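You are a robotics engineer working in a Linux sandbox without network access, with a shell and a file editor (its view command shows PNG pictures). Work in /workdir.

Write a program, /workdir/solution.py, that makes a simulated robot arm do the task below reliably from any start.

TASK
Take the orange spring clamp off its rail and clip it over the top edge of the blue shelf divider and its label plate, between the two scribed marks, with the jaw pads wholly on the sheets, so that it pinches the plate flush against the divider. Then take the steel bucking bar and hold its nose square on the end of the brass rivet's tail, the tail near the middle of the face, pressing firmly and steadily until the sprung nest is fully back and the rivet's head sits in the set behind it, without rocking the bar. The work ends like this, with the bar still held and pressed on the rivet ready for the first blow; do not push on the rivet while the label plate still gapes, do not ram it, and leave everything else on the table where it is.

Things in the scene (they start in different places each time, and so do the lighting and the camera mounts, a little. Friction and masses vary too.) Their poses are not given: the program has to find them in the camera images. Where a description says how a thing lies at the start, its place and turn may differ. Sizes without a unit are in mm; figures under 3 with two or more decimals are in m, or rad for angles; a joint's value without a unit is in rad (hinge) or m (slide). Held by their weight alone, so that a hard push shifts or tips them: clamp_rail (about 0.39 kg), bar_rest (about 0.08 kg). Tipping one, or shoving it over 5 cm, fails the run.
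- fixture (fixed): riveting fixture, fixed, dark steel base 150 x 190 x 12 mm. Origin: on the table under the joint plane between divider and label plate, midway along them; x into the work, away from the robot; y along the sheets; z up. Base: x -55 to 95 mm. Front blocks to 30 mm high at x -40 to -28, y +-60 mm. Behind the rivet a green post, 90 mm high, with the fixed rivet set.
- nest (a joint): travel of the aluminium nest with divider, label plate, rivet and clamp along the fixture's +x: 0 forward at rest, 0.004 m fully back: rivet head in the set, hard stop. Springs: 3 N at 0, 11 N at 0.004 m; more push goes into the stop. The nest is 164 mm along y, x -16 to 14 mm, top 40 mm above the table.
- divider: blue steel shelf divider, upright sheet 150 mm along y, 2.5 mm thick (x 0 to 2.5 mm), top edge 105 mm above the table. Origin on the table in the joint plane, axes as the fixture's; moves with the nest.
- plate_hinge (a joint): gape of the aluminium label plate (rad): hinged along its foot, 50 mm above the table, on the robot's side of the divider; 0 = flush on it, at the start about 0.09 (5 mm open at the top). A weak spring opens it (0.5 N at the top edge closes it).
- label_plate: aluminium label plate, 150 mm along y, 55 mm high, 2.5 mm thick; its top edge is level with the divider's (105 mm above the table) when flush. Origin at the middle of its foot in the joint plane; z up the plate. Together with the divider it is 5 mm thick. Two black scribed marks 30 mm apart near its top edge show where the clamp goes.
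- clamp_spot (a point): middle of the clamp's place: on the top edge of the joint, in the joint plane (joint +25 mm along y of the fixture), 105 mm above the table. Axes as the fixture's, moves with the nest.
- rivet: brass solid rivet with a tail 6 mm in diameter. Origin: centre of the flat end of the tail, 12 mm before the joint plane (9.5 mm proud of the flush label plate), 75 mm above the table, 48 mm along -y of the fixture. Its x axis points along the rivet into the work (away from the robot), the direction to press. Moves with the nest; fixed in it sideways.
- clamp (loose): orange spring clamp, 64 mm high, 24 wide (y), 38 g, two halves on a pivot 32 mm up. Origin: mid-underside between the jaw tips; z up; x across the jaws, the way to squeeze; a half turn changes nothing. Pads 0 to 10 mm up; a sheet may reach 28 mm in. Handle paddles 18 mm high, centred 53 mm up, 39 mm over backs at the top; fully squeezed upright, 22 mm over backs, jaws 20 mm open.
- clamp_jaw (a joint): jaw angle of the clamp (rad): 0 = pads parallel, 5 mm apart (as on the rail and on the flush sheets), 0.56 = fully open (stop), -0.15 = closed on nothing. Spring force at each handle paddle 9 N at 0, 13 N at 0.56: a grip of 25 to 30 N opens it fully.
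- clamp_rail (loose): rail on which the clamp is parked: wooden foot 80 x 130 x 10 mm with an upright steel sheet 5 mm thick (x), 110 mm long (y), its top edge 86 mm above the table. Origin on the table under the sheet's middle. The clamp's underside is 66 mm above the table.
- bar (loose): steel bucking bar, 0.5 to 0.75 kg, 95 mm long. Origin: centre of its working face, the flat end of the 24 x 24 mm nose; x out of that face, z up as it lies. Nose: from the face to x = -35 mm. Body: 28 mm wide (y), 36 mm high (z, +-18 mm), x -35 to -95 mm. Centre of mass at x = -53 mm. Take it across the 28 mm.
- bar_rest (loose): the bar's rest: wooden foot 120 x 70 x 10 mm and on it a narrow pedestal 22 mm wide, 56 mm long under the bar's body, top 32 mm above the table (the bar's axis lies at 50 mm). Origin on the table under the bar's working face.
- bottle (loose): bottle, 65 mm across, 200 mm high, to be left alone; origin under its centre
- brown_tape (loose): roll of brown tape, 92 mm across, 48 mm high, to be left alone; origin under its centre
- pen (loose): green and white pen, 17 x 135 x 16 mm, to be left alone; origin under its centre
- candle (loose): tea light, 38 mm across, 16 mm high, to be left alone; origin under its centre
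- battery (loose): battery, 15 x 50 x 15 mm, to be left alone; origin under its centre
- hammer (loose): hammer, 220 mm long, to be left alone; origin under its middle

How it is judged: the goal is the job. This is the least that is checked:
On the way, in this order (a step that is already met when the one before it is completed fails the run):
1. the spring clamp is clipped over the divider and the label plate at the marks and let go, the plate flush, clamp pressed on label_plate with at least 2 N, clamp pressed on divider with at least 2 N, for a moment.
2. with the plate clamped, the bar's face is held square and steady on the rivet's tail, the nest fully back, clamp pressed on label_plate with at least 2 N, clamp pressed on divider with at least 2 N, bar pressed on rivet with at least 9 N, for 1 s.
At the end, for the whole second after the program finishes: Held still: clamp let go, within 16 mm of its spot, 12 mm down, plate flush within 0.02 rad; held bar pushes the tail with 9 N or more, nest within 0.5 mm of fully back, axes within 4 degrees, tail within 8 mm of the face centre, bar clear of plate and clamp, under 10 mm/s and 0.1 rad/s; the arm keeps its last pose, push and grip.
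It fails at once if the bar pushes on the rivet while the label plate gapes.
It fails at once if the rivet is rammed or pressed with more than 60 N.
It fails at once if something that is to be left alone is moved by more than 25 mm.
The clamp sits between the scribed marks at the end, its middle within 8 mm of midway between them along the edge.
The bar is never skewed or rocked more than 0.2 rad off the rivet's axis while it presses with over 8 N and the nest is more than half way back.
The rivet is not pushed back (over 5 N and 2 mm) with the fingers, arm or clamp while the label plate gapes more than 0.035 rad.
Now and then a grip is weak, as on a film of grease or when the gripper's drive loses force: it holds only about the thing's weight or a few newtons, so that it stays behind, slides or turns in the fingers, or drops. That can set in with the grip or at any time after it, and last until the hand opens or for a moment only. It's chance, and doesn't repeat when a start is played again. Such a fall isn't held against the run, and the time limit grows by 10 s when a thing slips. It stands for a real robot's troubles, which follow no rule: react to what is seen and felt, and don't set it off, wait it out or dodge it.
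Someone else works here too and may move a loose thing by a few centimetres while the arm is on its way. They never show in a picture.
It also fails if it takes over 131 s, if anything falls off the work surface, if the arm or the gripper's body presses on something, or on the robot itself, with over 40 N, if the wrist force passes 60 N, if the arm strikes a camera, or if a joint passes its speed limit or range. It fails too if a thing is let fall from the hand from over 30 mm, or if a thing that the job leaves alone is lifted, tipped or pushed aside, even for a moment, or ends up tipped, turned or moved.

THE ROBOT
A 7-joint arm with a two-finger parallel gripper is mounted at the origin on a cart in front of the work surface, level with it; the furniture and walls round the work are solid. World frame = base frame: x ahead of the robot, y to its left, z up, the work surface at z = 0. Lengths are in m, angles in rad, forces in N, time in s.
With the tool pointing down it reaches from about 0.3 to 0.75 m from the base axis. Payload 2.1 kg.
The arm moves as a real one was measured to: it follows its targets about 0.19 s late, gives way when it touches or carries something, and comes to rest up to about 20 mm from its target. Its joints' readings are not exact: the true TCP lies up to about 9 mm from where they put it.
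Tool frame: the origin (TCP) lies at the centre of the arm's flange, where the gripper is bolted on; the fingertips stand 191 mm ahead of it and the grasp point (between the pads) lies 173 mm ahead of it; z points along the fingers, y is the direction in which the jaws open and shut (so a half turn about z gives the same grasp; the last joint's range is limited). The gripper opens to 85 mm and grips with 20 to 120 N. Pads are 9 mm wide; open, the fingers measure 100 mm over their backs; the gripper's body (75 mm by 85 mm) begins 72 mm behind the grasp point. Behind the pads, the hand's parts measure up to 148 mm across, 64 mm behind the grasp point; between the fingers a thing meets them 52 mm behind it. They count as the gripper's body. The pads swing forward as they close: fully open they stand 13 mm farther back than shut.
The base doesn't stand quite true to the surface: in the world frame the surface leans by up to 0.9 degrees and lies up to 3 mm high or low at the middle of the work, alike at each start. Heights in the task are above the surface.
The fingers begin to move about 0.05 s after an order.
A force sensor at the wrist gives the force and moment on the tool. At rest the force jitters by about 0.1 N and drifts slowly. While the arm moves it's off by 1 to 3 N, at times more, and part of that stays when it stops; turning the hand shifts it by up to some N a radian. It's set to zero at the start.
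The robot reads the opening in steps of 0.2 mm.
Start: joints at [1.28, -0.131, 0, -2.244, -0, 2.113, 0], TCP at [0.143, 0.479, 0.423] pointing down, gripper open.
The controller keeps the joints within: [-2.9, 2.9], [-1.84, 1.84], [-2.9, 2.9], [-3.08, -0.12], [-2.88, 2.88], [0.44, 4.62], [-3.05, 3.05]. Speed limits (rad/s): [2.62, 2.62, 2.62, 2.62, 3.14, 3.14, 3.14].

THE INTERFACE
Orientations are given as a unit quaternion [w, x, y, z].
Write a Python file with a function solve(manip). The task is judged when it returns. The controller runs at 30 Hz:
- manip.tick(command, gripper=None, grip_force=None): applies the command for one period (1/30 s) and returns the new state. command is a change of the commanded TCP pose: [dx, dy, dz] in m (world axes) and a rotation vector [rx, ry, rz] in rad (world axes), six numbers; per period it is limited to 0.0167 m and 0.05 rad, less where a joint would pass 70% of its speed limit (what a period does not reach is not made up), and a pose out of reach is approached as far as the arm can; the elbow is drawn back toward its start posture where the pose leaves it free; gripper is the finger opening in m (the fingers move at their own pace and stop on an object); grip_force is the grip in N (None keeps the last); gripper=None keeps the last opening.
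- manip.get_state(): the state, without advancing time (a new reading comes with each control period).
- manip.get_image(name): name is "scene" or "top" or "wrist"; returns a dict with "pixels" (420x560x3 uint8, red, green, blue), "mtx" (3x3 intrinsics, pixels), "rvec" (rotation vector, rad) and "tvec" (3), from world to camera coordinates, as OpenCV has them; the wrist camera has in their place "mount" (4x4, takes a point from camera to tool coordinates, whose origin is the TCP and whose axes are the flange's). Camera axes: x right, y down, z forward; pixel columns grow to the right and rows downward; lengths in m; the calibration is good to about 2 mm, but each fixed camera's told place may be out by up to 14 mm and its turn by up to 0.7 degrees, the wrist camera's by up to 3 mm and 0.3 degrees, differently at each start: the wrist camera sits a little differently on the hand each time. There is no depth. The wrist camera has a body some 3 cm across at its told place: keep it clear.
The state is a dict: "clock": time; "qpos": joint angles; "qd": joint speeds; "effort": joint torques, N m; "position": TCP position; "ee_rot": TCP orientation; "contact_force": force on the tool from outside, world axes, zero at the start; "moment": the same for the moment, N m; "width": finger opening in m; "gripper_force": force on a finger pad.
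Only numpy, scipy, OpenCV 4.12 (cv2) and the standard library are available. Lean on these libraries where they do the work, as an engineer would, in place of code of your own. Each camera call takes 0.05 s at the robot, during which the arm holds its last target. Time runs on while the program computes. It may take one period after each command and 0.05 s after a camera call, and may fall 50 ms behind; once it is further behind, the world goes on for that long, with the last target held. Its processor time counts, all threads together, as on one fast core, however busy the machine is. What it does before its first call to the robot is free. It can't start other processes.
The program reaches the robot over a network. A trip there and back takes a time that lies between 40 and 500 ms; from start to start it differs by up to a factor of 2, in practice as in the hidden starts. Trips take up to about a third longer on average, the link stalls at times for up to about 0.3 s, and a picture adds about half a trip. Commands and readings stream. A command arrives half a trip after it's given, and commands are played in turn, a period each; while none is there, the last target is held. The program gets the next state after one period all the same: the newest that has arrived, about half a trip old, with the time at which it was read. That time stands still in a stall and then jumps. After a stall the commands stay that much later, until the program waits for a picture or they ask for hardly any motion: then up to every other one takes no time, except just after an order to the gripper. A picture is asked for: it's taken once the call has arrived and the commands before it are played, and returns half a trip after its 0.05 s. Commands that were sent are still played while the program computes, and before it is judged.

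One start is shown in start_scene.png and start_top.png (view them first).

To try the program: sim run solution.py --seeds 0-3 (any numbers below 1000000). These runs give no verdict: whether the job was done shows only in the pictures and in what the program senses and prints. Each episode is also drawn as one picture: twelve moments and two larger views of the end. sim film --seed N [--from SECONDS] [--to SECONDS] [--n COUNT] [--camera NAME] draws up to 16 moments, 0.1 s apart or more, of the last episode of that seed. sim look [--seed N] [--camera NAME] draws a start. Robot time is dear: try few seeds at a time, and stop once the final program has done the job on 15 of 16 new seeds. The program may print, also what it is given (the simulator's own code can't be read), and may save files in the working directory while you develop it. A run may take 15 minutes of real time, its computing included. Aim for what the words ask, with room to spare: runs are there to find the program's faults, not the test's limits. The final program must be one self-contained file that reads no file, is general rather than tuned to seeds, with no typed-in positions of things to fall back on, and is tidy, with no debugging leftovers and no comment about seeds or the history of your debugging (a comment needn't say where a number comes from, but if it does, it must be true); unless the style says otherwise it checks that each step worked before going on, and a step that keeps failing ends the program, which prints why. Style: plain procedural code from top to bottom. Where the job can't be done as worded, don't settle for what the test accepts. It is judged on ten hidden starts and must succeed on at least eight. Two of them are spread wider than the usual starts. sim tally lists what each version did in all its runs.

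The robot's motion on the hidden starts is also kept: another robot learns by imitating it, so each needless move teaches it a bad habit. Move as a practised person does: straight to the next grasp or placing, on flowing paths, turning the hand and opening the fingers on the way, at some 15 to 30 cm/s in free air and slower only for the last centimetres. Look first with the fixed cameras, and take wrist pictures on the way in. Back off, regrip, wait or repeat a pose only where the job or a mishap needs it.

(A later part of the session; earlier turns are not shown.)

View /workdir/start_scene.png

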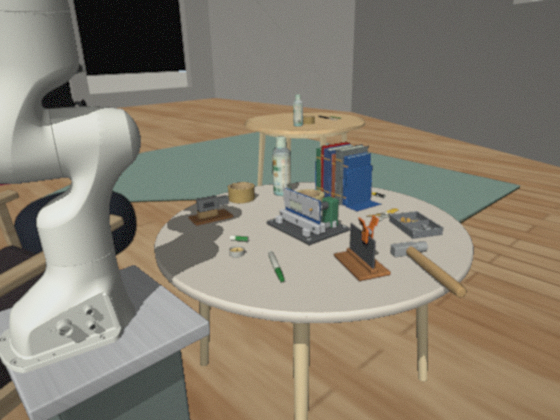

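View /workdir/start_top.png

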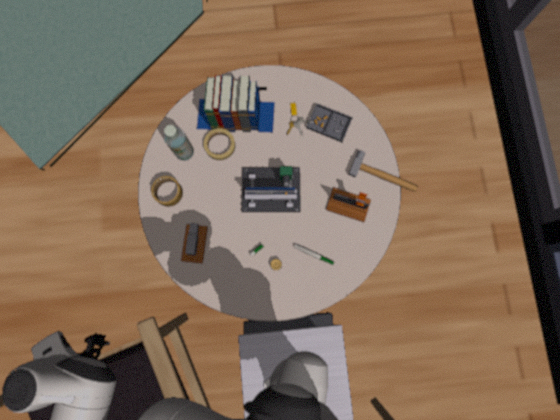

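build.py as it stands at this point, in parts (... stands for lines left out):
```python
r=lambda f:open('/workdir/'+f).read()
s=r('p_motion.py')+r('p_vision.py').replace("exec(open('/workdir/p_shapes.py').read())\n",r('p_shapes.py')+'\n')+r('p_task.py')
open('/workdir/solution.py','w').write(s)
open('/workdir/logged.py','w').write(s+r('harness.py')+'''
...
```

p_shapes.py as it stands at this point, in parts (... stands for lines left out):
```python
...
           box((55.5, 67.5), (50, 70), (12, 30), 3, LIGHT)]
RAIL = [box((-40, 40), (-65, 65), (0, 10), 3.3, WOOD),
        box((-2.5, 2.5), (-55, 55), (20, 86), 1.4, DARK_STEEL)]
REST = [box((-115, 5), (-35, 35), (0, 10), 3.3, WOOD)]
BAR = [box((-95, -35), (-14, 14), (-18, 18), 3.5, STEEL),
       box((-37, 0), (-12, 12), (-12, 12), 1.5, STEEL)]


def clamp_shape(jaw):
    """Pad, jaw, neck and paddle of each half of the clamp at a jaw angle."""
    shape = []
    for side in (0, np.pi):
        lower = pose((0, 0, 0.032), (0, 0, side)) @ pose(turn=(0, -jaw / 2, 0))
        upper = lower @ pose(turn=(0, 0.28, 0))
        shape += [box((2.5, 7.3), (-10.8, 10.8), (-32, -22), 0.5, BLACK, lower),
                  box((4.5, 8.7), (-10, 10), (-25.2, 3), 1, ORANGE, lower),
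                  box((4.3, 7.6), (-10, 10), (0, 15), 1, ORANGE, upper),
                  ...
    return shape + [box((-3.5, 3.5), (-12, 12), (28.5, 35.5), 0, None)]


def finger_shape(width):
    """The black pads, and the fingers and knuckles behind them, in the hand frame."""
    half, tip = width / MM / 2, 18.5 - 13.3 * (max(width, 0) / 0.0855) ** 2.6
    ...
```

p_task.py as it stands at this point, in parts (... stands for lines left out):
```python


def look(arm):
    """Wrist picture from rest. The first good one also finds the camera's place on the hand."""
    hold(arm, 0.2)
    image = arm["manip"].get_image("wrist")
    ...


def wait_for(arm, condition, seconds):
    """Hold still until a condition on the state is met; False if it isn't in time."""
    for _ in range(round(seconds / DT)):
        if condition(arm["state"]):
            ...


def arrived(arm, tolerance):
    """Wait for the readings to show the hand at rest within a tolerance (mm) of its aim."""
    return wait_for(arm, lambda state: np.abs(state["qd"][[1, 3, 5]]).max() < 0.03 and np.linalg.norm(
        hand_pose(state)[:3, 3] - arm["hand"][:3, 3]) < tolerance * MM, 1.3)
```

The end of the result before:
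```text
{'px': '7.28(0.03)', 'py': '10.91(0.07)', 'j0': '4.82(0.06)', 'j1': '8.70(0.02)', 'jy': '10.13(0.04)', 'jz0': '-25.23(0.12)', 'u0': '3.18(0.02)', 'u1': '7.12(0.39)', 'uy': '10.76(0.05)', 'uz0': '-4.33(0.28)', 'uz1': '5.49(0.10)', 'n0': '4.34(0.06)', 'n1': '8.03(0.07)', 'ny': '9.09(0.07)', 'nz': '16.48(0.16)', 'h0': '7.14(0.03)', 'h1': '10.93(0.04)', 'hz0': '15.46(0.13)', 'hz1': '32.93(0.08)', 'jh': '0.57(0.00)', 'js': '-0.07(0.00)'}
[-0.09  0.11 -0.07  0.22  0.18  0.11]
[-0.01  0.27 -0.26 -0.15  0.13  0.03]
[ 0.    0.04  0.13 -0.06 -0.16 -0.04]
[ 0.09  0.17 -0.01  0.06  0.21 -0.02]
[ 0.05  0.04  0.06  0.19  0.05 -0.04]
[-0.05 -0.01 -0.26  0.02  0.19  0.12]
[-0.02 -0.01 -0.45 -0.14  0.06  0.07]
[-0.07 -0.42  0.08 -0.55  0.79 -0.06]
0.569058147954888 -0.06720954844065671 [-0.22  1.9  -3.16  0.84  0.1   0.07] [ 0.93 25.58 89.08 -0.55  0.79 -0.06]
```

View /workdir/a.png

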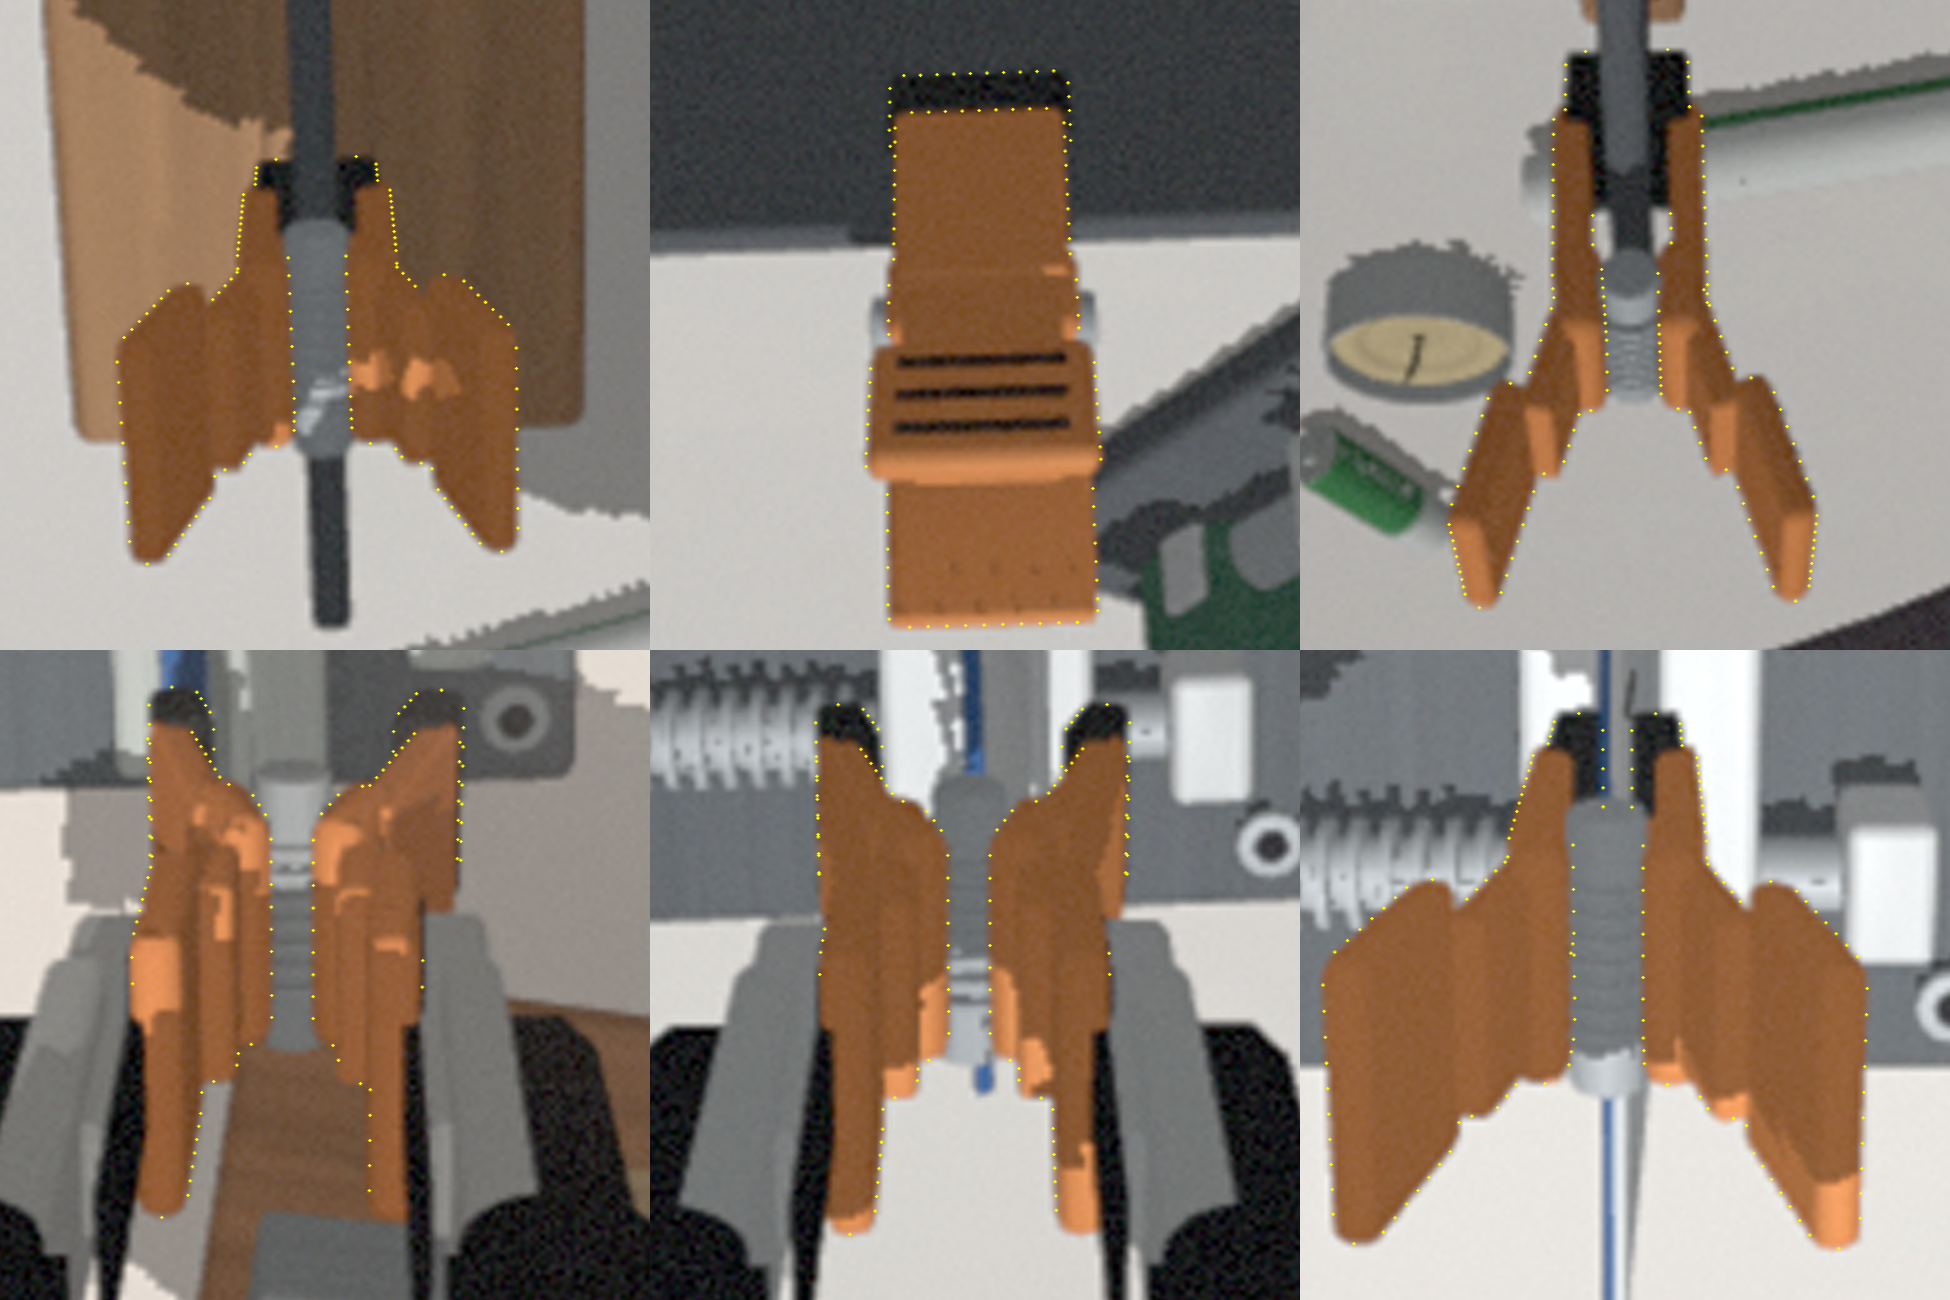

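```bash
cd /workdir; python3 - <<'E'
s=open('p_shapes.py').read()
a=s.index('        shape += [box((2.5');b=s.index('def finger_shape')
s=s[:a]+'''        shape += [box((2.5, 7.3), (-10.9, 10.9), (-32, -22), 0.7, BLACK, lower),
                  box((4.8, 8.7), (-10.1, 10.1), (-25.2, 0), 1, ORANGE, lower),
                  box((3.2, 7.1), (-10.8, 10.8), (-4.3, 5.5), 1.3, ORANGE, lower),
                  box((4.3, 8), (-9.1, 9.1), (0, 16.5), 1, ORANGE, upper),
                  box((7.1, 11), (-12, 12), (15.4, 33), 1.3, ORANGE, upper)]
    return shape + [box((-2, 2), (-12, 12), (29, 35), 0, None)]


'''+s[b:]
s=s.replace("Pad, jaw, neck and paddle","Pad, jaw, hub, neck and paddle")
s+='''

CLAMP_SHUT, CLAMP_PARKED, CLAMP_SEATED, CLAMP_OPEN = map(clamp_shape, (-0.15, 0, -0.06, 0.57))


def corners(shape):
    """The eight corners of each box."""
    signs = np.mgrid[-1:2:2, -1:2:2, -1:2:2].reshape(3, -1).T
    return np.array([apply(frame, signs * half) for frame, half, _, _ in shape])


def clearance(points, shape):
    """Distance from each point to the nearest box, negative inside it."""
    return np.min([(np.abs(apply(inv(frame), points)) - half).max(axis=-1)
                   for frame, half, _, _ in shape], axis=0)
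'''
open('p_shapes.py','w').write(s)

s=open('p_vision.py').read()
s=s.replace('''    best = np.argmax(drop *''','''    # Bare steel may be brighter or darker than what lies behind it.
    shade = np.log(profile.mean(axis=2) + 8)
    drop += 0.15 * np.abs(shade[:, 2:-4] - shade[:, 4:-2]) * np.all(cues == STEEL, axis=1)[:, None]
    best = np.argmax(drop *''')
a=s.index('def clamp_along');b=s.index('def survey')
s=s[:b]+'''def orange_mask(view):
    orange = np.log(view["smooth"] + 8) @ np.float32(ORANGE)
    return np.uint8(orange > max(0.3, 0.75 * cv2.blur(orange, (9, 9)).max()))


def overlap(view, mask, shape, T):
    """Intersection over union of the clamp's orange parts at pose T with the mask around them."""
    uv = project(view, apply(T, corners([part for part in shape if part[3] == ORANGE])).reshape(-1, 3))
    left, top = np.maximum(uv.min(axis=0) - 20, 0).astype(int)
    right, bottom = np.maximum(uv.max(axis=0) + 20, 0).astype(int)
    seen = mask[top:bottom, left:right]
    if not seen.any():
        return 0.0
    drawn = np.zeros_like(seen)
    for part in np.int32(np.round(uv - [left, top])).reshape(-1, 8, 2):
        cv2.fillConvexPoly(drawn, cv2.convexHull(part), 1)
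    return np.count_nonzero(drawn & seen) / np.count_nonzero(drawn | seen)


def best_clamp(view, candidates, spread):
    """The best fit from the most promising of many (shape, pose) pairs, or None."""
    mask = orange_mask(view)
    best, best_score = None, 0.25
    for shape, rough in sorted(candidates, key=lambda c: -overlap(view, mask, *c))[:6]:
        T, match = fit(view, shape, rough, spread, (14, 10, 7, 5, 3, 3), spacing=0.002)
        score = match * overlap(view, mask, shape, T)
        note('   cand',rough,T,match,score)
        if score > best_score:
            best, best_score = T, score
    return best


def loose_clamp_poses(view):
    """Ways a shut clamp could stand, or lie on its side or back, under each orange patch."""
    patches = cv2.morphologyEx(orange_mask(view), cv2.MORPH_CLOSE, np.ones((7, 7)))
    _, _, stats, centres = cv2.connectedComponentsWithStats(patches)
    eye = view["camera"][:3, 3]
    for index in 1 + np.argsort(-stats[1:, cv2.CC_STAT_AREA])[:2]:
        ray = view["camera"][:3, :3] @ inv(view["K"]) @ [*centres[index], 1]
        for lean, height in (((0, 0, 0), 0.038), ((np.pi / 2, 0, 0), 0.012),
                             ((np.pi / 2, 0, 0), 0.026), ((0, 1.8, 0), 0.015)):
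            middle = eye + ray * (height - eye[2]) / ray[2]
            for yaw in np.arange(0, 2 * np.pi, np.pi / 12):
                yield pose(middle, (0, 0, yaw)) @ pose(turn=lean) @ shift(z=-38)


def plate_is_flush(view, fixture):
    """Seen from above, a gaping plate hides the part of the rivet's tail next to the divider."""
    xs = np.arange(-11.5, 0, 0.25)
    brass = likeness_at(view, apply(fixture, np.array([(x, -48, 77) for x in xs]) * MM), WOOD)
    beside = likeness_at(view, apply(fixture, np.array([(x, -36, 77) for x in xs]) * MM), WOOD)
    brass -= np.median(beside)
    tail = brass[xs < -3]
    note('brass',np.mean(tail > 0.5*tail.max()),tail.max(),np.sum(brass>.5*tail.max())/4)
    return tail.max() > 0.15 and np.mean(tail > 0.5 * tail.max()) > 0.75


'''+s[b:]
s=s.replace('''def survey(manip):
    """Rough poses of the fixture, the rail, the clamp and the bar's rest, from the top camera."""''','''def survey(manip):
    """Rough poses of everything the job needs, from the top camera."""''')
s=s.replace('''    return fixture, rail, clamp_along(view, rail @ shift(z=66), 100), rest
''','''    return {"fixture": fixture, "rail": rail, "rest": rest, "bar": rest @ ON_REST,
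            "clamp": clamp_along(view, rail @ ON_RAIL, 100), "top": view, "top fixture": fixture}


def free_spot(scene, near):
    """A point of bare table in easy reach near a place, for putting something down."""
    view, cell = scene["top"], 0.004
    grid = np.mgrid[-75:76, -100:101, 0:1].transpose(1, 2, 3, 0)[:, :, 0] * cell + [*WORK_MIDDLE, 0]
    seen_at = grid + scene["top fixture"][:3, 3] - scene["fixture"][:3, 3]
    warmth, shade = (np.nan_to_num(likeness_at(view, seen_at, cue)) for cue in (WOOD, LIGHT))
    bare = (np.abs(warmth - np.median(warmth)) < 0.15) & (np.abs(shade - np.median(shade)) < 0.07)
    bare &= clearance(grid, furniture(scene)) > 0.015
    room = cv2.distanceTransform(np.uint8(bare), cv2.DIST_L2, 5) * cell
    reach = np.linalg.norm(grid, axis=2)
    score = np.minimum(room, 0.075) - 0.05 * np.linalg.norm(grid - near, axis=2)
    score[(reach < 0.36) | (reach > 0.65)] = -1
    return grid[np.unravel_index(np.argmax(score), score.shape)]


def furniture(scene):
    return (placed(scene["fixture"], FIXTURE) + placed(scene["rail"], RAIL)
            + placed(scene["rest"], REST))
''')
open('p_vision.py','w').write(s)

s=open('p_shapes.py').read()
s=s.replace("REST = [box((-115, 5), (-35, 35), (0, 10), 3.3, WOOD)]","REST = [box((-115, 5), (-35, 35), (0, 10), 3.3, WOOD),\n        box((-93, -37), (-11, 11), (10, 32), 0, None)]")
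s=s.replace('''1.5, STEEL)]
''','''1.5, STEEL)]
ON_RAIL, ON_REST = shift(z=66), shift(z=50)     # where the clamp and the bar are parked
''')
open('p_shapes.py','w').write(s)

s=open('p_motion.py').read()
s=s.replace("from scipy.optimize import least_squares\n","")
a=s.index('def move(')
s=s[:a]+'''def move(arm, waypoints, speed=0.22, go_on=lambda state: True):
    """Follow a path. If go_on(state) turns false, brake gently and return False."""
    stride = np.zeros(6)
    for hand in path(arm["hand"], waypoints, speed):
        if not go_on(arm["state"]):
            for share in np.linspace(0.9, 0, 10):
                step(arm, displaced(arm["hand"], stride * share))
            return False
        stride = difference(hand, arm["hand"])
        step(arm, hand)
    return True


def joint_margin(arm, goal):
    """How near the joints would come to their limits on a direct way to a hand pose, rad."""
    q, margin, change = arm["q"].copy(), np.inf, difference(goal, arm["hand"])
    for share in np.r_[np.linspace(0, 1, 16)[1:], 1, 1]:
        T, J = kinematics(q)
        J_inv = np.linalg.pinv(J)
        q += J_inv @ difference(displaced(arm["hand"], change * share) @ inv(GRASP), T)
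        q -= (np.eye(7) - J_inv @ J)[:, 2] * q[2] * 0.15
        margin = min(margin, np.min(q - JOINT_RANGE[0]), np.min(JOINT_RANGE[1] - q))
    return margin
'''
s=s.replace("# A model of the compliant","""JOINT_RANGE = np.array([[-2.9, -1.84, -2.9, -3.08, -2.88, 0.44, -3.05],
                        [2.9, 1.84, 2.9, -0.3, 2.88, 4.62, 3.05]])   # the elbow is kept bent
# A model of the compliant""")
s=s.replace('''"load": np.zeros(3),                        # outside force at the grasp point''','''"load": np.zeros(3),                        # outside force expected at the grasp point
            "eased load": np.zeros(3),''')
s=s.replace('''    wrench = np.r_[arm["load"] + HAND_SAG, np.cross(hand[:3, 3] - flange[:3, 3], arm["load"])]''','''    load = arm["eased load"] = 0.7 * arm["eased load"] + 0.3 * arm["load"]
    wrench = np.r_[load + HAND_SAG, np.cross(hand[:3, 3] - flange[:3, 3], load)]''')
open('p_motion.py','w').write(s)
E
cat > p_task.py <<'E'

# ---------------------------------------------------------------- hand

OPENING = 0.06          # finger opening for going round the clamp or the bar
TRAVEL_HEIGHT = 0.2     # hand height at which the fingers clear the clamp on the fixture


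def note(*a):
    print(' ', *[np.round(np.r_[x[:3,3]*1e3,Rotation.from_matrix(x[:3,:3]).as_euler('xyz',degrees=True)],1) if np.shape(x)==(4,4) else (x if x is None or isinstance(x,str) else np.round(np.array(x,float),2)) for x in a])


def look(arm):
    """Wrist picture from rest. The first good one also finds the camera's place on the hand."""
    hold(arm, 0.2)
    image = arm["manip"].get_image("wrist")
    state = arm["state"] = arm["manip"].get_state()
    hand = arm["hand"] = hand_pose(state)
    arm["q"] = np.array(state["qpos"])
    pads, backs = finger_shape(state["width"])
    mount = arm["mount"]
    if mount is None:
        mount = inv(GRASP) @ image["mount"]
        seen, match = fit(make_view(image, mount), pads, np.eye(4), (2, 2, 2, 0.01, 0.01, 0.1),
                          (10, 6, 4, 3), spacing=0.002)
        if match > GOOD_MATCH:
            mount = arm["mount"] = inv(seen) @ mount
        note('mount',seen,match)
    return make_view(image, hand @ mount, placed(hand, backs))


def wait_for(arm, condition, seconds):
    """Hold still until a condition on the state is met; False if it isn't in time."""
    for _ in range(round(seconds / DT)):
        if condition(arm["state"]):
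            return True
        step(arm, arm["hand"])
    return False


def off_aim(arm):
    """How far the hand is from where it should be, mm."""
    return np.linalg.norm(difference(hand_pose(arm["state"]), arm["hand"])[:3]) / MM


def arrived(arm, tolerance):
    """Wait for the readings to show the hand at rest within a tolerance (mm) of its aim."""
    return wait_for(arm, lambda state: np.abs(state["qd"][[1, 3, 5]]).max() < 0.03
                    and off_aim(arm) < tolerance, 1.3)


def grip(arm, force, width):
    """Close the fingers; True once they press with that force on something that wide (mm)."""
    arm["opening"], arm["grip"] = 0.0, force
    widths = {}

    def closed(state):
        widths[state["clock"]] = state["width"]
        recent = [w for t, w in widths.items() if t > state["clock"] - 0.12]
        return len(recent) > 2 and np.ptp(recent) < 0.0005 and state["gripper_force"] > 0.7 * force

    done = wait_for(arm, closed, 2.2)
    note('grip',done,arm['state']['width']*1e3,arm['state']['gripper_force'],off_aim(arm),arm['state']['clock'])
    return done and -5 < arm["state"]["width"] / MM - width < 1 and off_aim(arm) < 7


def still_gripping(arm):
    """A test on later states: is the present grip unchanged?"""
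    width, force = arm["state"]["width"], arm["grip"]
    return lambda state: abs(state["width"] - width) < 0.002 and state["gripper_force"] > 0.5 * force


def release(arm):
    arm["opening"], arm["load"] = OPENING, np.zeros(3)
    wait_for(arm, lambda state: state["width"] > OPENING - 0.01, 2)


def raised(T, height):
    """A pose lifted by a height in mm."""
    return shift(z=height) @ T


def at_least(T, z):
    """A pose lifted to a height in m, if it is lower."""
    return raised(T, max(0, z - T[2, 3]) / MM)


def travel(arm, goal):
    """Take the empty hand to a pose: directly if it is close or high up, otherwise in an arch."""
    arm["opening"] = OPENING
    hand, waypoints = arm["hand"], [goal]
    change = difference(goal, hand)
    if hand[2, 3] < TRAVEL_HEIGHT and np.linalg.norm(change * [1, 1, 0, 0.1, 0.1, 0.1]) > 0.06:
        waypoints = [at_least(hand, TRAVEL_HEIGHT), at_least(goal, TRAVEL_HEIGHT - 0.03), goal]
    move(arm, waypoints)


def overview(arm, place, height):
    """Look down on a place from high enough to see what has fallen there."""
    hand = pose((*place[:2], height), (0, 0, heading(arm["hand"]))) @ pose(turn=(np.pi, 0, 0))
    travel(arm, hand @ shift(x=-25))
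    return look(arm)


def easiest(arm, goals):
    """Index of the hand pose that takes the least turning, among those well within reach."""
    return np.argmin([np.linalg.norm(difference(goal, arm["hand"])[3:])
                      + 20 * max(0, 0.35 - joint_margin(arm, goal)) for goal in goals])


def put_down(arm, scene, shape, held):
    """Set a thing that is badly held on a free part of the table and let go; returns its pose."""
    hand = arm["hand"]
    lowest = min(corners(placed(hand @ held, shape))[..., 2].min(), hand[2, 3] - 0.02)
    down = hand.copy()
    down[:3, 3] = free_spot(scene, hand[:3, 3] * [1, 1, 0]) + [0, 0, hand[2, 3] - lowest]
    over = hand[2, 3] - lowest + (0.115 if held[2, 3] > 0.03 else 0.1)
    holding = lambda state: state["width"] > 0.012
    if move(arm, [at_least(hand, over), at_least(down, over), raised(down, 15)], go_on=holding):
        move(arm, [down], 0.04)
        arrived(arm, 6)
    place = hand_pose(arm["state"]) @ held
    release(arm)
    return place


# ---------------------------------------------------------------- the clamp

CLAMP_DEPTH = 14.5      # how far the jaws go down over the sheets, mm
CLAMP_SEAT = shift(0, 25, 105 - CLAMP_DEPTH)
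CLAMP_GRASP = shift(z=59) @ pose(turn=np.pi * np.sqrt([0.5, 0.5, 0]))
SQUEEZED = shift(z=-3.5)    # the fingers draw the clamp down as they shut, and back as they open
HALF_TURN = pose(turn=(0, 0, np.pi))


def clamp_grasp(arm, scene, clamp):
    """Hand pose for squeezing the paddles: in line with the clamp, or aslant if it lies flat."""
    slants = [CLAMP_GRASP]
    if clamp[2, 2] < 0.7:
        slants = [shift(z=55) @ pose(turn=(-np.sign(clamp[2, 1]) * angle, 0, 0)) @ shift(z=11 - 59)
                  @ CLAMP_GRASP for angle in (0.75, 0.9, 1.05, 1.2)]
    hand_points = corners(finger_shape(OPENING)[1][::3] + [HAND_BODY]).reshape(-1, 3)
    room = [clearance(apply(clamp @ slant, hand_points), furniture(scene)).min() for slant in slants]
    grasp = clamp @ slants[np.argmax(np.minimum(room, 0.003))]
    options = [grasp, grasp @ HALF_TURN]
    return options[easiest(arm, options)]


def clamp_in(view, scene):
    """The clamp's pose in a picture: parked on the rail, on the sheets or fallen. Or None."""
    rail, match = locate(view, RAIL, scene["rail"], 0.08, 0.4)
    note('rail',rail,match)
    if match > GOOD_MATCH:
        scene["rail"] = rail
        clamp, match = fit(view, CLAMP_PARKED, clamp_along(view, rail @ ON_RAIL, 100),
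                           (0.5, 4, 0.5, 1, 0.5, 0.5), (8, 5, 3, 3), spacing=0.002)
        note('clamp',inv(rail)@clamp,match)
        if match > GOOD_MATCH:
            return clamp
    candidates = [(CLAMP_SHUT, T) for T in loose_clamp_poses(view)]
    for shape, top, length in ((CLAMP_PARKED, scene["rail"] @ shift(z=86), 110),
                               (CLAMP_SEATED, scene["fixture"] @ shift(z=105), 150)):
        middle = clamp_along(view, top @ shift(z=-18), length) @ shift(z=18)
        candidates += [(shape, middle @ pose(turn=(lean, 0, 0)) @ shift(0, y, -depth))
                       for lean in (-0.5, -0.25, 0, 0.25, 0.5) for y in (-8, 0, 8) for depth in (8, 18, 26)]
    return best_clamp(view, candidates, (5, 5, 5, 8, 6, 8))


def topple(arm, scene, clamp):
    """Push a clamp that lies on its back over onto its side, where its paddles can be gripped."""
    paddle = apply(clamp, np.array([0, 0, 0.055]))
    across = max((clamp[:3, 1], -clamp[:3, 1]), key=lambda way: clearance(
        paddle + np.outer([-0.04, 0.03, 0.06], way), furniture(scene)).sum())
    options = [pose(paddle + [0, 0, 0.023], (0, 0, np.arctan2(across[1], across[0]) + side))
               @ pose(turn=(np.pi, 0, 0)) for side in (np.pi / 2, -np.pi / 2)]
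    above = options[easiest(arm, options)]
    start, end = pose(-0.032 * across) @ above, pose(0.02 * across) @ above
    arm["opening"] = 0.0
    move(arm, [raised(start, 40), start], 0.15)
    move(arm, [end], 0.06)
    scene["clamp"], scene["lost at"] = None, paddle + 0.025 * across


def find_clamp(arm, scene):
    """Bring the open hand just short of the clamp; returns its pose and the grasp, or None."""
    for height in (0.2, 0.22, 0.3, 0.22, 0.3, 0.22):
        if scene["clamp"] is None:
            view = overview(arm, scene["lost at"], height)
        else:
            scene["lost at"] = scene["clamp"][:3, 3]
            travel(arm, clamp_grasp(arm, scene, scene["clamp"]) @ shift(z=-50))
            view = look(arm)
        clamp = scene["clamp"] = clamp_in(view, scene)
        note('found',clamp)
        if clamp is not None and abs(clamp[2, 0]) > 0.7:
            topple(arm, scene, clamp)
        elif clamp is not None:
            grasp = clamp_grasp(arm, scene, clamp)
            change = difference(grasp @ shift(z=-50), arm["hand"])
            if np.linalg.norm(change[:3]) < 0.055 and np.linalg.norm(change[3:]) < 0.5:
                return clamp, grasp
    return None


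def clamp_in_hand(view, shape, expected):
    """The held clamp's pose, which is as expected unless it has slipped; None if not seen."""
    clamp, match = fit(view, shape, expected, (1, 2, 0.4, 3, 1, 1), (8, 5, 3, 3), spacing=0.002)
    note('held',inv(expected)@clamp,match)
    if match > GOOD_MATCH:
        return clamp
    return best_clamp(view, [(shape, expected @ shift(0, y, 56 + z) @ pose(turn=(turn, 0, 0)) @ shift(z=-56))
                             for turn in np.arange(-1.2, 1.21, 0.15) for y in (-7, 0, 7)
                             for z in (-18, -9, 0)], (1, 5, 5, 8, 2, 2))


def rescue_clamp(arm, scene, held):
    """After a slip: note where the clamp fell, or put it down if it still hangs in the fingers."""
    scene["clamp"], scene["lost at"] = None, hand_pose(arm["state"])[:3, 3]
    hold(arm, 0.4)
    if arm["state"]["width"] > 0.012:
        shape = CLAMP_OPEN if arm["state"]["width"] < 0.03 else CLAMP_SHUT
        clamp = clamp_in_hand(look(arm), shape, arm["hand"] @ held)
        held = held if clamp is None else inv(arm["hand"]) @ clamp
        scene["lost at"] = put_down(arm, scene, shape, held)[:3, 3]


def clip_clamp(arm, scene):
    """One try at moving the clamp onto the sheets. Returns what went wrong, or None."""
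    found = find_clamp(arm, scene)
    if found is None:
        return "the clamp can't be found"
    clamp, grasp = found
    move(arm, [grasp @ shift(z=-25), grasp], 0.08)
    if not grip(arm, 50, 22):
        release(arm)
        return "the clamp didn't open in the fingers"
    gripping = still_gripping(arm)
    held = inv(hand_pose(arm["state"])) @ clamp @ SQUEEZED
    note('grasp',inv(grasp)@hand_pose(arm['state']))

    # The clamp is the same after a half turn: take the one that is easier for the arm.
    options = [held, held @ HALF_TURN]
    hovers = [scene["fixture"] @ CLAMP_SEAT @ shift(0, -5, 32) @ inv(option) for option in options]
    choice = easiest(arm, hovers)
    held, hover = options[choice], hovers[choice]
    if not move(arm, [at_least(raised(arm["hand"], 40), hover[2, 3] - 0.005), hover], go_on=gripping):
        rescue_clamp(arm, scene, held)
        return "the clamp slipped"

    for _ in range(3):
        view = look(arm)
        clamp = clamp_in_hand(view, CLAMP_OPEN, arm["hand"] @ held) if gripping(arm["state"]) else None
        if clamp is None:
            rescue_clamp(arm, scene, held)
            return "the clamp slipped"
        held = inv(arm["hand"]) @ clamp
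        view["hidden_by"] += hiding(clamp, CLAMP_OPEN)
        fixture, match = locate(view, FIXTURE, scene["fixture"], 0.06, 0.12)
        note('fixture',fixture,match)
        if match > GOOD_MATCH:
            break
        move(arm, [raised(arm["hand"], 35)])
    else:
        rescue_clamp(arm, scene, held)
        return "the fixture can't be made out"
    scene["fixture"] = fixture

    # Enter midway over the gaping sheets, and end up centred on the closed ones.
    seat = scene["clamp"] = fixture @ CLAMP_SEAT
    entry, end = (seat @ SQUEEZED @ shift(x, 0, z) @ inv(held) for x, z in ((-2.5, 28), (-0.5, 0)))
    if not (move(arm, [entry, end], 0.06, gripping) and arrived(arm, 4)):
        if np.linalg.norm((inv(seat) @ hand_pose(arm["state"]) @ held)[:3, 3]) > 0.008:
            move(arm, [raised(arm["hand"], 35)])
            rescue_clamp(arm, scene, held)
            return "the clamp didn't go over the sheets"
    note('arrived',inv(seat@SQUEEZED)@hand_pose(arm['state'])@held,arm['state']['clock'])
    release(arm)

    view = look(arm)
    fixture, match = fit(view, FIXTURE, fixture, (2, 2, 1, 0.5, 0.5, 0.5), (5, 3, 3))
    note('fixture',fixture,match)
    clamp, match = fit(view, CLAMP_SEATED, fixture @ CLAMP_SEAT, (2, 4, 2, 3, 1, 1), (10, 6, 4, 3, 3), spacing=0.002)
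    note('placed',inv(fixture@CLAMP_SEAT)@clamp,match)
    if match < 0.5:
        clamp = scene["clamp"] = clamp_in(view, scene)
        if clamp is None:
            return "the clamp isn't on the sheets"
    scene["fixture"], scene["clamp"] = fixture, clamp
    x, y, z = (inv(fixture) @ clamp)[:3, 3] / MM - [0, 25, 105]
    pad_depth = -z - 11 * abs(clamp[:3, 1] @ fixture[:3, 2])
    if abs(x) > 3 or abs(y) > 4 or pad_depth < 12.3 or z < -29:
        return "the clamp isn't seated between the marks"
    if not plate_is_flush(view, fixture):
        return "the label plate still gapes"
    return None


# ---------------------------------------------------------------- the bar

BAR_GRASP = shift(-53, 0, 2) @ pose(turn=(np.pi, 0, 0))    # over the centre of mass
QUARTER_ROLL = pose(turn=(np.pi / 2, 0, 0))
RIVET = shift(-12, -48, 75)
NEST_TRAVEL = 4         # mm
PUSH = 20               # N; the nest's springs take 11 N and the rivet set the rest
CARRY_HEIGHT = 0.12     # the bar clears the rail


def bar_grasp(bar):
    """Hand pose across the bar's body, and the body's width there; the bar may lie on its side."""
    if abs(bar[2, 2]) > 0.7:
        return bar @ BAR_GRASP, 28
    return bar @ pose(turn=(-np.sign(bar[2, 1]) * np.pi / 2, 0, 0)) @ shift(z=4) @ BAR_GRASP, 36


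def bar_in(view, scene):
    """The bar's pose in a picture, on its rest or fallen, or None."""
    rest, match = locate(view, REST + placed(ON_REST, BAR), scene["rest"], 0.08, 0.4)
    note('rest',rest,match)
    if match > 0.5:
        bar, match = fit(view, BAR, rest @ ON_REST, (3, 3, 0.3, 0.1, 0.1, 3), (8, 5, 3, 3), spacing=0.002)
        note('bar',inv(rest)@bar,match)
        if match > GOOD_MATCH:
            scene["rest"] = rest
            return bar
    starts = [] if scene["bar"] is None else [scene["bar"]]
    outline_box = box((-95, 0), (-15, 15), (0, 30), 0, STEEL)
    for flat in plate_poses(view, outline_box, scene["lost at"], 0.11, np.arange(-1.5, 1.6, 0.1))[:4]:
        for way in (flat, flat @ shift(x=-95) @ HALF_TURN):
            starts += [way @ shift(z=18), way @ shift(z=14) @ QUARTER_ROLL, way @ shift(z=32)]
    fits = [fit(view, BAR, start, (6, 6, 6, 4, 4, 6), (16, 10, 6, 4, 3), spacing=0.003) for start in starts]
    for f in fits: note('   cand',*f)
    bar, match = max(fits, key=lambda result: result[1])
    return bar if match > GOOD_MATCH else None


def find_bar(arm, scene):
    """Bring the open hand just above the bar and return the bar's pose, or None."""
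    for height in (0.15, 0.17, 0.25, 0.17):
        if scene["bar"] is None:
            view = overview(arm, scene["lost at"], height)
        else:
            hover = raised(bar_grasp(scene["bar"])[0], 70)
            scene["lost at"] = hover[:3, 3]
            if joint_margin(arm, hover) < 0.1:
                return None
            arm["opening"] = OPENING
            if np.linalg.norm(difference(hover, arm["hand"])[:2]) > 0.06:
                move(arm, [at_least(raised(arm["hand"], 45), 0.15), hover])
            else:
                move(arm, [hover])
            view = look(arm)
        bar = scene["bar"] = bar_in(view, scene)
        note('found',bar)
        if bar is not None:
            change = difference(raised(bar_grasp(bar)[0], 70), arm["hand"])
            if np.linalg.norm(change[:3]) < 0.055 and np.linalg.norm(change[3:]) < 0.5:
                return bar
    return None


def bar_in_hand(arm, view, held):
    """The held bar's pose in the hand, and whether it is still where it was gripped."""
    expected = arm["hand"] @ held
    bar, match = fit(view, BAR, expected, (4, 1, 1, 0.5, 1.5, 1), (8, 5, 3, 3), spacing=0.002)
    change = difference(inv(expected) @ bar, np.eye(4))
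    note('held',inv(expected)@bar,match)
    if match > 0.45 and np.linalg.norm(change[:3]) < 0.004 and np.linalg.norm(change[3:]) < 0.045:
        return held, True
    starts = [arm["hand"] @ shift(x, 0, z) @ pose(turn=(0, turn, 0)) @ held
              for x in (-20, -10, 0) for z in (0, 12) for turn in (-0.4, 0, 0.4)]
    bar, match = max((fit(view, BAR, start, (8, 1, 8, 0.5, 10, 1), (16, 8, 4, 3), spacing=0.003)
                      for start in starts), key=lambda result: result[1])
    note('slipped',inv(expected)@bar,match)
    return (inv(arm["hand"]) @ bar if match > 0.45 else held), False


def rescue_bar(arm, scene, held):
    """After a slip: note where the bar fell, or put it down if it is still in the fingers."""
    scene["bar"], scene["lost at"] = None, hand_pose(arm["state"])[:3, 3]
    if arm["state"]["width"] > 0.012:
        view = look(arm)
        if arm["state"]["width"] > 0.012:
            bar = put_down(arm, scene, BAR, bar_in_hand(arm, view, held)[0])
            scene["lost at"] = (bar @ BAR_GRASP)[:3, 3]
    arm["load"] = np.zeros(3)


def press(arm, rivet, held, gripping):
    """Close in on the rivet, build up the push and hold it. Returns what went wrong, or None."""
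    axis, weight = rivet[:3, 0], arm["load"]
    tare = np.array(arm["state"]["contact_force"])
    if not move(arm, [rivet @ shift(-5) @ inv(held), rivet @ inv(held)], 0.03, gripping):
        return "the bar slipped"
    effort, steady_since, steady_at = 0.0, None, 0.0
    for _ in range(round(7 / DT)):
        state = arm["state"]
        face = inv(rivet) @ hand_pose(state) @ held
        advance, push = face[0, 3] / MM, (tare - state["contact_force"]) @ axis
        if not gripping(state) or advance > NEST_TRAVEL + 8:
            return "the bar gave way"
        # The effort never runs far ahead of the push that is felt, so nothing can lunge.
        limit = PUSH if steady_since is not None or push > 0.75 * PUSH or effort < PUSH else PUSH + 8
        effort = max(effort, min(effort + 12 * DT, push + 10, limit))
        arm["load"] = weight - axis * effort
        step(arm, rivet @ shift(NEST_TRAVEL * min(1, effort / 11)) @ inv(held))
        if _%10==0: note(state['clock'],face,(state['contact_force']-tare)@rivet[:3,:3],effort)
        if push < 0.75 * PUSH or abs(advance - steady_at) > 0.5 or steady_since is None:
            steady_since, steady_at = (state["clock"] if push >= 0.75 * PUSH else None), advance
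        elif state["clock"] > steady_since + 0.8:
            break
    else:
        return "the push didn't build up"
    if advance < 0 or np.linalg.norm(face[1:3, 3]) > 0.005 or np.arccos(min(1, face[0, 0])) > 0.045:
        return "the bar isn't square on the rivet"
    _, unmoved = bar_in_hand(arm, look(arm), held)
    state = arm["state"]
    note('end',state['clock'],inv(rivet)@hand_pose(state)@held,(state['contact_force']-tare)@rivet[:3,:3])
    if not (unmoved and gripping(state) and (tare - state["contact_force"]) @ axis > 0.7 * PUSH):
        return "the bar moved in the fingers"
    return None


def buck_rivet(arm, scene):
    """One try at taking the bar and holding it on the rivet. Returns what went wrong, or None."""
    bar = find_bar(arm, scene)
    if bar is None:
        return "the bar can't be found or reached"
    unloaded = arm["state"]["contact_force"][2]
    grasp, width = bar_grasp(bar)
    move(arm, [raised(grasp, 40), grasp], 0.1)
    if not grip(arm, 110, width):
        release(arm)
        return "the bar isn't gripped firmly"
    gripping = still_gripping(arm)
    # The pads centre the bar and square it to themselves; only its place and tilt on them are free.
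    error = difference(inv(hand_pose(arm["state"])) @ grasp, np.eye(4)) * [1, 0, 1, 0, 1, 0]
    held = displaced(np.eye(4), error) @ inv(grasp) @ bar
    note('grasp',inv(grasp)@hand_pose(arm['state']))
    arm["load"] = np.array([0, 0, -6.1])

    # A bar that lay on its side is held that way; its nose is square.
    roll = inv(BAR_GRASP @ inv(grasp) @ bar)[:3, :3].T
    rivet_turn = pose(turn=Rotation.from_matrix(roll).as_rotvec())
    fixture = scene["fixture"]
    standoff = fixture @ RIVET @ shift(-18) @ rivet_turn @ inv(held)
    lifted = at_least(arm["hand"], CARRY_HEIGHT)
    waypoints = [lifted, at_least(standoff, CARRY_HEIGHT), standoff]
    x, y, _ = (inv(fixture) @ bar)[:3, 3] / MM
    if x > -30:     # from beside the fixture, come round the end of the sheets
        waypoints.insert(1, pose(fixture[:3, 1] * (0.8 * y + 48) * MM) @ waypoints[1] @ shift(x=-10))
    if not move(arm, waypoints, go_on=gripping):
        rescue_bar(arm, scene, held)
        return "the bar slipped"

    view = look(arm)
    held, unmoved = bar_in_hand(arm, view, held)
    weight = unloaded - arm["state"]["contact_force"][2]
    note('weight',weight)
    if not (unmoved and gripping(arm["state"])):
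        rescue_bar(arm, scene, held)
        return "the bar slipped"
    arm["load"] = load = np.array([0, 0, -np.clip(weight, 4.9, 7.4)])
    view["hidden_by"] += hiding(arm["hand"] @ held, BAR)
    closer, match = fit(view, FIXTURE, fixture, (2, 2, 1.5, 0.4, 0.4, 0.5), (10, 6, 3, 3))
    note('fixture',inv(fixture)@closer,match)
    rivet = (closer if match > GOOD_MATCH else fixture) @ RIVET @ rivet_turn
    trouble = press(arm, rivet, held, gripping)
    if trouble:
        arm["load"] = load
        move(arm, [standoff], 0.06)
        rescue_bar(arm, scene, held)
    return trouble


# ---------------------------------------------------------------- the job


def solve(manip):
    arm = connect(manip)
    manip.arm = arm
    scene = survey(manip)
    for name, attempt in (("clipping the clamp", clip_clamp), ("bucking the rivet", buck_rivet)):
        for _ in range(4):
            trouble = attempt(arm, scene)
            if trouble is None:
                break
            print(f"Trouble {name}: {trouble}.")
        else:
            print(f"Giving up: {name} keeps failing.")
            return
    print("The clamp is on and the bar is pressed on the rivet.")
E
cat >> p_shapes.py <<'E'
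E
sed -i 's/^ON_RAIL, ON_REST/HAND_BODY = box((-38, 38), (-43, 43), (-173, -72), 0, None)      # in the hand frame\nON_RAIL, ON_REST/' p_shapes.py
python3 build.py; sim run logged.py --seeds 1-4
```

```text
seed 1: ran (26.29 s, 0.34 s of it while the program computed)
  peaks (forces smoothed over 0.04 s; joint_speed as a share of its limit): {'wrist_N': 20.63, 'joint_speed': 0.46}
  printed:
      mount [-0.2  2.5 -0.3 -0.  -0.  -0. ] 1.0
      rail [ 557.4 -152.9    0.4    0.4    0.7 -178.2] 0.87
      clamp [-0.2  9.7 65.7 -0.1  0.1  0.2] 0.95
      found [ 557.  -162.2   66.2    0.3    0.8 -177.9]
      grip 1.0 19.18 52.02 1.71 6.9
      grasp [-0.3  0.1  1.7 -0.  -0.   0.1]
      held [-1.2  0.1 -0.2  0.8  0.9 -0.4] 0.97
      fixture [603.   65.7   3.7  -0.5  -1.1  12.4] 0.93
      arrived [ 0.  -0.9 -0.5 -0.1 -0.1  0. ] 11.08
      fixture [602.2  66.    3.2  -0.4  -1.   12.5] 0.77
      placed [ 1.  -0.1 -1.2 -0.7  0.9 -0.2] 0.92
      brass 1.0 0.66 10.0
      rest [568.9 228.4   5.    1.4  -1.7   2.9] 0.94
      bar [ 0.   0.3 49.8 -0.1 -0.   0.6] 0.99
      found [567.5 227.4  54.7   1.3  -1.7   3.5]
      grip 1.0 24.76 110.64 3.21 17.82
      grasp [ 2.6 -1.2 -1.4  0.3  0.6 -0. ]
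      held [-1.4 -0.1  0.  -0.1  0.5 -0.1] 0.74
      weight 6.45
      fixture [-2.4  2.   0.1 -0.  -0.   0.2] 1.0
      21.58 [-1.5  0.   0.9 -0.  -0.4  0. ] [-0.43  0.05  0.14] 0.4
      21.93 [ 1.8  0.1  0.8 -0.  -0.4  0. ] [-0.14  0.31  0.02] 4.4
      22.27 [ 2.2  0.   0.8 -0.  -0.3  0. ] [-3.24  0.13  0.11] 8.4
      22.55 [ 4.  -0.   0.9 -0.1 -0.4  0. ] [-6.82  0.28  0.45] 12.4
      22.93 [ 6.3 -0.1  1.1 -0.1 -0.4  0. ] [-10.4    0.48   0.32] 16.4
      23.24 [ 6.9 -0.2  1.3 -0.2 -0.5  0.1] [-14.24   0.52   0.54] 20.0
      23.58 [ 7.2 -0.2  1.5 -0.2 -0.5  0.1] [-17.68   0.6    0.26] 20.4
      23.93 [ 7.3 -0.2  1.6 -0.2 -0.5  0.1] [-19.43   0.68   0.16] 20.4
      held [-1.5  0.   0.  -0.2  0.4  0. ] 0.53
      end 24.88 [ 7.3 -0.2  1.5 -0.2 -0.5  0.1] [-19.83   0.69   0.95]
    The clamp is on and the bar is pressed on the rivet.
    saved data/r84931.pkl
seed 2: ran (26.76 s, 0.38 s of it while the program computed)
  peaks (forces smoothed over 0.04 s; joint_speed as a share of its limit): {'wrist_N': 21.63, 'joint_speed': 0.48}
  printed:
      mount [ 0.8  0.1  0.5  0.  -0.   0. ] 1.0
      rail [ 497.1 -145.8   -0.2   -0.4   -0.4    7.8] 0.94
      clamp [-0.1 -3.8 65.8  0.1 -0.  -0. ] 0.98
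      found [ 497.  -149.2   65.5   -0.3   -0.4    7.8]
      grip 1.0 19.18 52.07 1.1 7.01
      grasp [-0.2  0.2  1.1 -0.1  0.1  0.1]
      held [ 0.   0.5 -0.3  1.  -0.1  0.1] 0.99
      fixture [656.7  -4.4   3.4  -0.3  -0.9  -9.4] 0.93
      arrived [ 0.2  0.5 -0.1 -0.1 -0.2 -0. ] 11.03
      fixture [656.6  -3.3   3.1  -0.2  -0.8  -9.4] 0.76
      placed [ 1.   0.2 -1.3 -1.   0.9 -0. ] 0.92
      brass 1.0 0.78 10.25
      rest [571.6 223.9   3.3   0.2   0.5 -13.2] 0.99
      bar [ 0.2 -0.1 49.9  0.  -0.  -0.1] 0.98
      found [572.2 223.4  53.2   0.2   0.5 -13.3]
      grip 1.0 24.76 110.93 2.74 17.8
      grasp [ 2.3 -1.  -1.   0.2  0.5 -0. ]
      held [-1.1 -0.2  0.2  0.1 -0.3 -0.2] 0.92
      weight 7.1
      fixture [-1.9  2.8  0.6  0.   0.   0.2] 1.0
      21.98 [-1.   0.7  1.4  0.1 -0.5  0. ] [ 0.48 -0.32 -0.09] 0.4
      22.29 [ 1.6  0.7  1.2  0.1 -0.4  0. ] [-0.16  0.35 -0.01] 4.4
      22.62 [ 1.8  0.6  1.   0.  -0.3  0. ] [-2.64 -0.11  0.27] 8.4
      22.99 [ 3.8  0.6  1.2  0.  -0.4  0. ] [-6.91  0.01  0.01] 12.4
      23.3 [ 5.9  0.5  1.4 -0.  -0.4  0. ] [-10.18   0.16   0.46] 16.4
      23.66 [ 6.7  0.5  1.7 -0.  -0.5  0. ] [-14.08   0.07   0.04] 20.0
      23.98 [ 7.   0.5  1.9 -0.1 -0.5  0. ] [-17.61   0.04  -0.05] 21.2
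      24.32 [ 7.2  0.5  2.  -0.1 -0.5  0. ] [-20.05   0.32  -0.06] 21.2
      held [-1.3 -0.1  0.   0.1 -0.5 -0.1] 0.72
      end 25.32 [ 7.2  0.5  1.9 -0.1 -0.5 -0. ] [-20.68   0.24   0.8 ]
    The clamp is on and the bar is pressed on the rivet.
    saved data/r569979.pkl
seed 3: ran (28.6 s, 0.44 s of it while the program computed)
  peaks (forces smoothed over 0.04 s; joint_speed as a share of its limit): {'wrist_N': 22.08, 'joint_speed': 0.49}
  printed:
      mount [-1.5  0.4 -1.  -0.   0.  -0. ] 1.0
      rail [ 504.5 -263.8   -0.8    0.3    0.8  149.7] 0.87
      clamp [ -0.  -11.7  65.9  -0.3  -0.1  -0.1] 0.99
      found [ 509.9 -252.9   65.     0.1    0.7  149.6]
      grip 1.0 19.18 52.13 1.39 7.59
      grasp [-0.   0.4  1.3 -0.1  0.   0.1]
      held [-0.5  0.7 -0.1  0.8  0.7  0. ] 0.94
      fixture [589.2  58.2   2.8  -0.2  -1.1   3.1] 0.94
      arrived [ 0.3  0.4 -0.6  0.1 -0.1 -0.1] 12.27
      fixture [589.2  59.2   2.9  -0.2  -1.1   3.2] 0.76
      placed [ 1.   0.5 -1.6 -0.7  0.7 -0.1] 0.97
      brass 1.0 0.73 10.25
      rest [427.4 253.5   2.4  -1.8   0.    1.3] 0.87
      bar [ 0.1 -0.8 49.8  0.1 -0.  -1.1] 0.98
      found [427.5 254.2  52.2  -1.7  -0.    0.3]
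      grip 1.0 24.76 110.12 2.57 19.42
      grasp [ 1.8 -1.7 -0.7  0.3  0.4 -0. ]
      held [-0.  -0.1  0.1  0.3 -0.4 -0.2] 0.83
      weight 6.61
      fixture [-2.7  1.7 -0.1 -0.  -0.   0.2] 1.0
      23.59 [-2.4  0.3  0.6  0.  -0.5  0. ] [-0.21  0.18 -0.45] 0.4
      23.92 [ 0.7  0.4  0.4  0.1 -0.2  0. ] [-0.84  0.33  0.14] 4.4
      24.27 [ 0.9  0.4  0.2  0.1 -0.2  0. ] [-3.5   0.4   0.27] 8.4
      24.59 [ 2.8  0.3  0.4  0.  -0.2  0. ] [-6.68  0.17  0.56] 12.4
      24.92 [ 5.   0.3  0.6 -0.  -0.3  0. ] [-10.51   0.36   0.25] 16.4
      25.25 [ 5.7  0.3  0.8 -0.1 -0.4  0. ] [-13.71   0.6    0.07] 20.0
      25.58 [ 6.   0.2  0.9 -0.1 -0.4  0. ] [-17.71   0.55  -0.06] 21.2
      25.91 [ 6.2  0.2  1.1 -0.1 -0.4  0.1] [-20.44   0.46   0.02] 21.2
      held [-0.2  0.   0.1  0.3 -0.3 -0.1] 0.59
      end 27.08 [ 6.3  0.2  1.  -0.1 -0.4  0.1] [-21.6    0.5    0.84]
    The clamp is on and the bar is pressed on the rivet.
    saved data/r704162.pkl
seed 4: ran (26.3 s, 0.35 s of it while the program computed)
  peaks (forces smoothed over 0.04 s; joint_speed as a share of its limit): {'wrist_N': 21.98, 'joint_speed': 0.41}
  printed:
      mount [-1.9  0.4  2.4 -0.  -0.  -0. ] 1.0
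      rail [ 489.2 -167.5   -0.1    0.1    0.7  161.2] 0.82
      clamp [ -0.1 -24.2  65.8  -0.2   0.1   0. ] 0.94
      found [ 496.3 -144.3   65.6   -0.1    0.9  161.2]
      grip 1.0 19.18 52.14 1.24 7.09
      grasp [ 0.1  0.6  1.1 -0.1  0.1  0.1]
      held [-0.9  0.  -0.1  0.8  1.2 -0.4] 0.93
      fixture [552.1  46.2   2.4  -0.1  -1.2  -9.3] 0.96
      arrived [ 0.4  0.6 -0.5  0.1 -0.1 -0. ] 11.14
      fixture [551.9  46.7   2.2   0.   -1.1  -9.3] 0.77
      placed [ 0.9  1.5 -1.4 -0.4  0.7  0. ] 0.98
      brass 1.0 0.66 10.25
      rest [466.6 124.7   1.8   1.    0.3   0.5] 0.9
      bar [ 1.9  0.3 50.  -0.  -0.   0.5] 0.9
      found [468.8 124.1  51.8   1.    0.3   1. ]
      grip 1.0 24.76 110.37 2.55 17.77
      grasp [ 2.3 -0.8 -0.6  0.1  0.5 -0. ]
      held [ 0.2 -0.1 -0.2 -0.2 -0.8  0.1] 0.81
      weight 5.78
      fixture [-2.9  3.   0.3  0.   0.   0.2] 1.0
      21.08 [-2.   0.4  1.1  0.1 -0.5  0. ] [-0.26  0.04 -0.25] 0.4
      21.41 [ 0.3  0.4  0.4  0.  -0.2  0. ] [-0.94 -0.18 -0.01] 4.4
      21.71 [ 0.5  0.4  0.3  0.  -0.2  0. ] [-3.15 -0.18  0.56] 8.4
      22.01 [ 2.2  0.4  0.4  0.1 -0.2 -0. ] [-6.08  0.08  0.3 ] 12.4
      22.39 [ 4.7  0.3  0.6  0.1 -0.3 -0.1] [-10.13  -0.15   0.37] 16.4
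      22.74 [ 5.4  0.4  0.8  0.1 -0.3 -0.1] [-14.52  -0.25   0.45] 20.0
      23.05 [ 5.7  0.4  0.9  0.1 -0.4 -0.1] [-18.26  -0.15   0.62] 20.8
      23.4 [ 5.9  0.4  1.   0.1 -0.4 -0.1] [-21.22  -0.41   0.62] 20.8
      23.73 [ 5.9  0.4  1.1  0.1 -0.4 -0.1] [-21.35  -0.43   1.06] 20.8
      24.08 [ 5.9  0.4  1.   0.1 -0.4 -0.1] [-21.47  -0.46   0.9 ] 20.8
      held [ 0.1  0.4 -0.3 -0.2 -0.8  0.4] 0.62
      end 24.85 [ 5.9  0.4  1.1  0.1 -0.4 -0.1] [-21.43  -0.13   0.97]
    The clamp is on and the bar is pressed on the rivet.
    saved data/r781922.pkl
seed 1 drawn, picture: /workdir/pics/film_22_1.png
seed 2 drawn, picture: /workdir/pics/film_22_2.png
seed 3 drawn, picture: /workdir/pics/film_22_3.png
seed 4 drawn, picture: /workdir/pics/film_22_4.png
4 run
```

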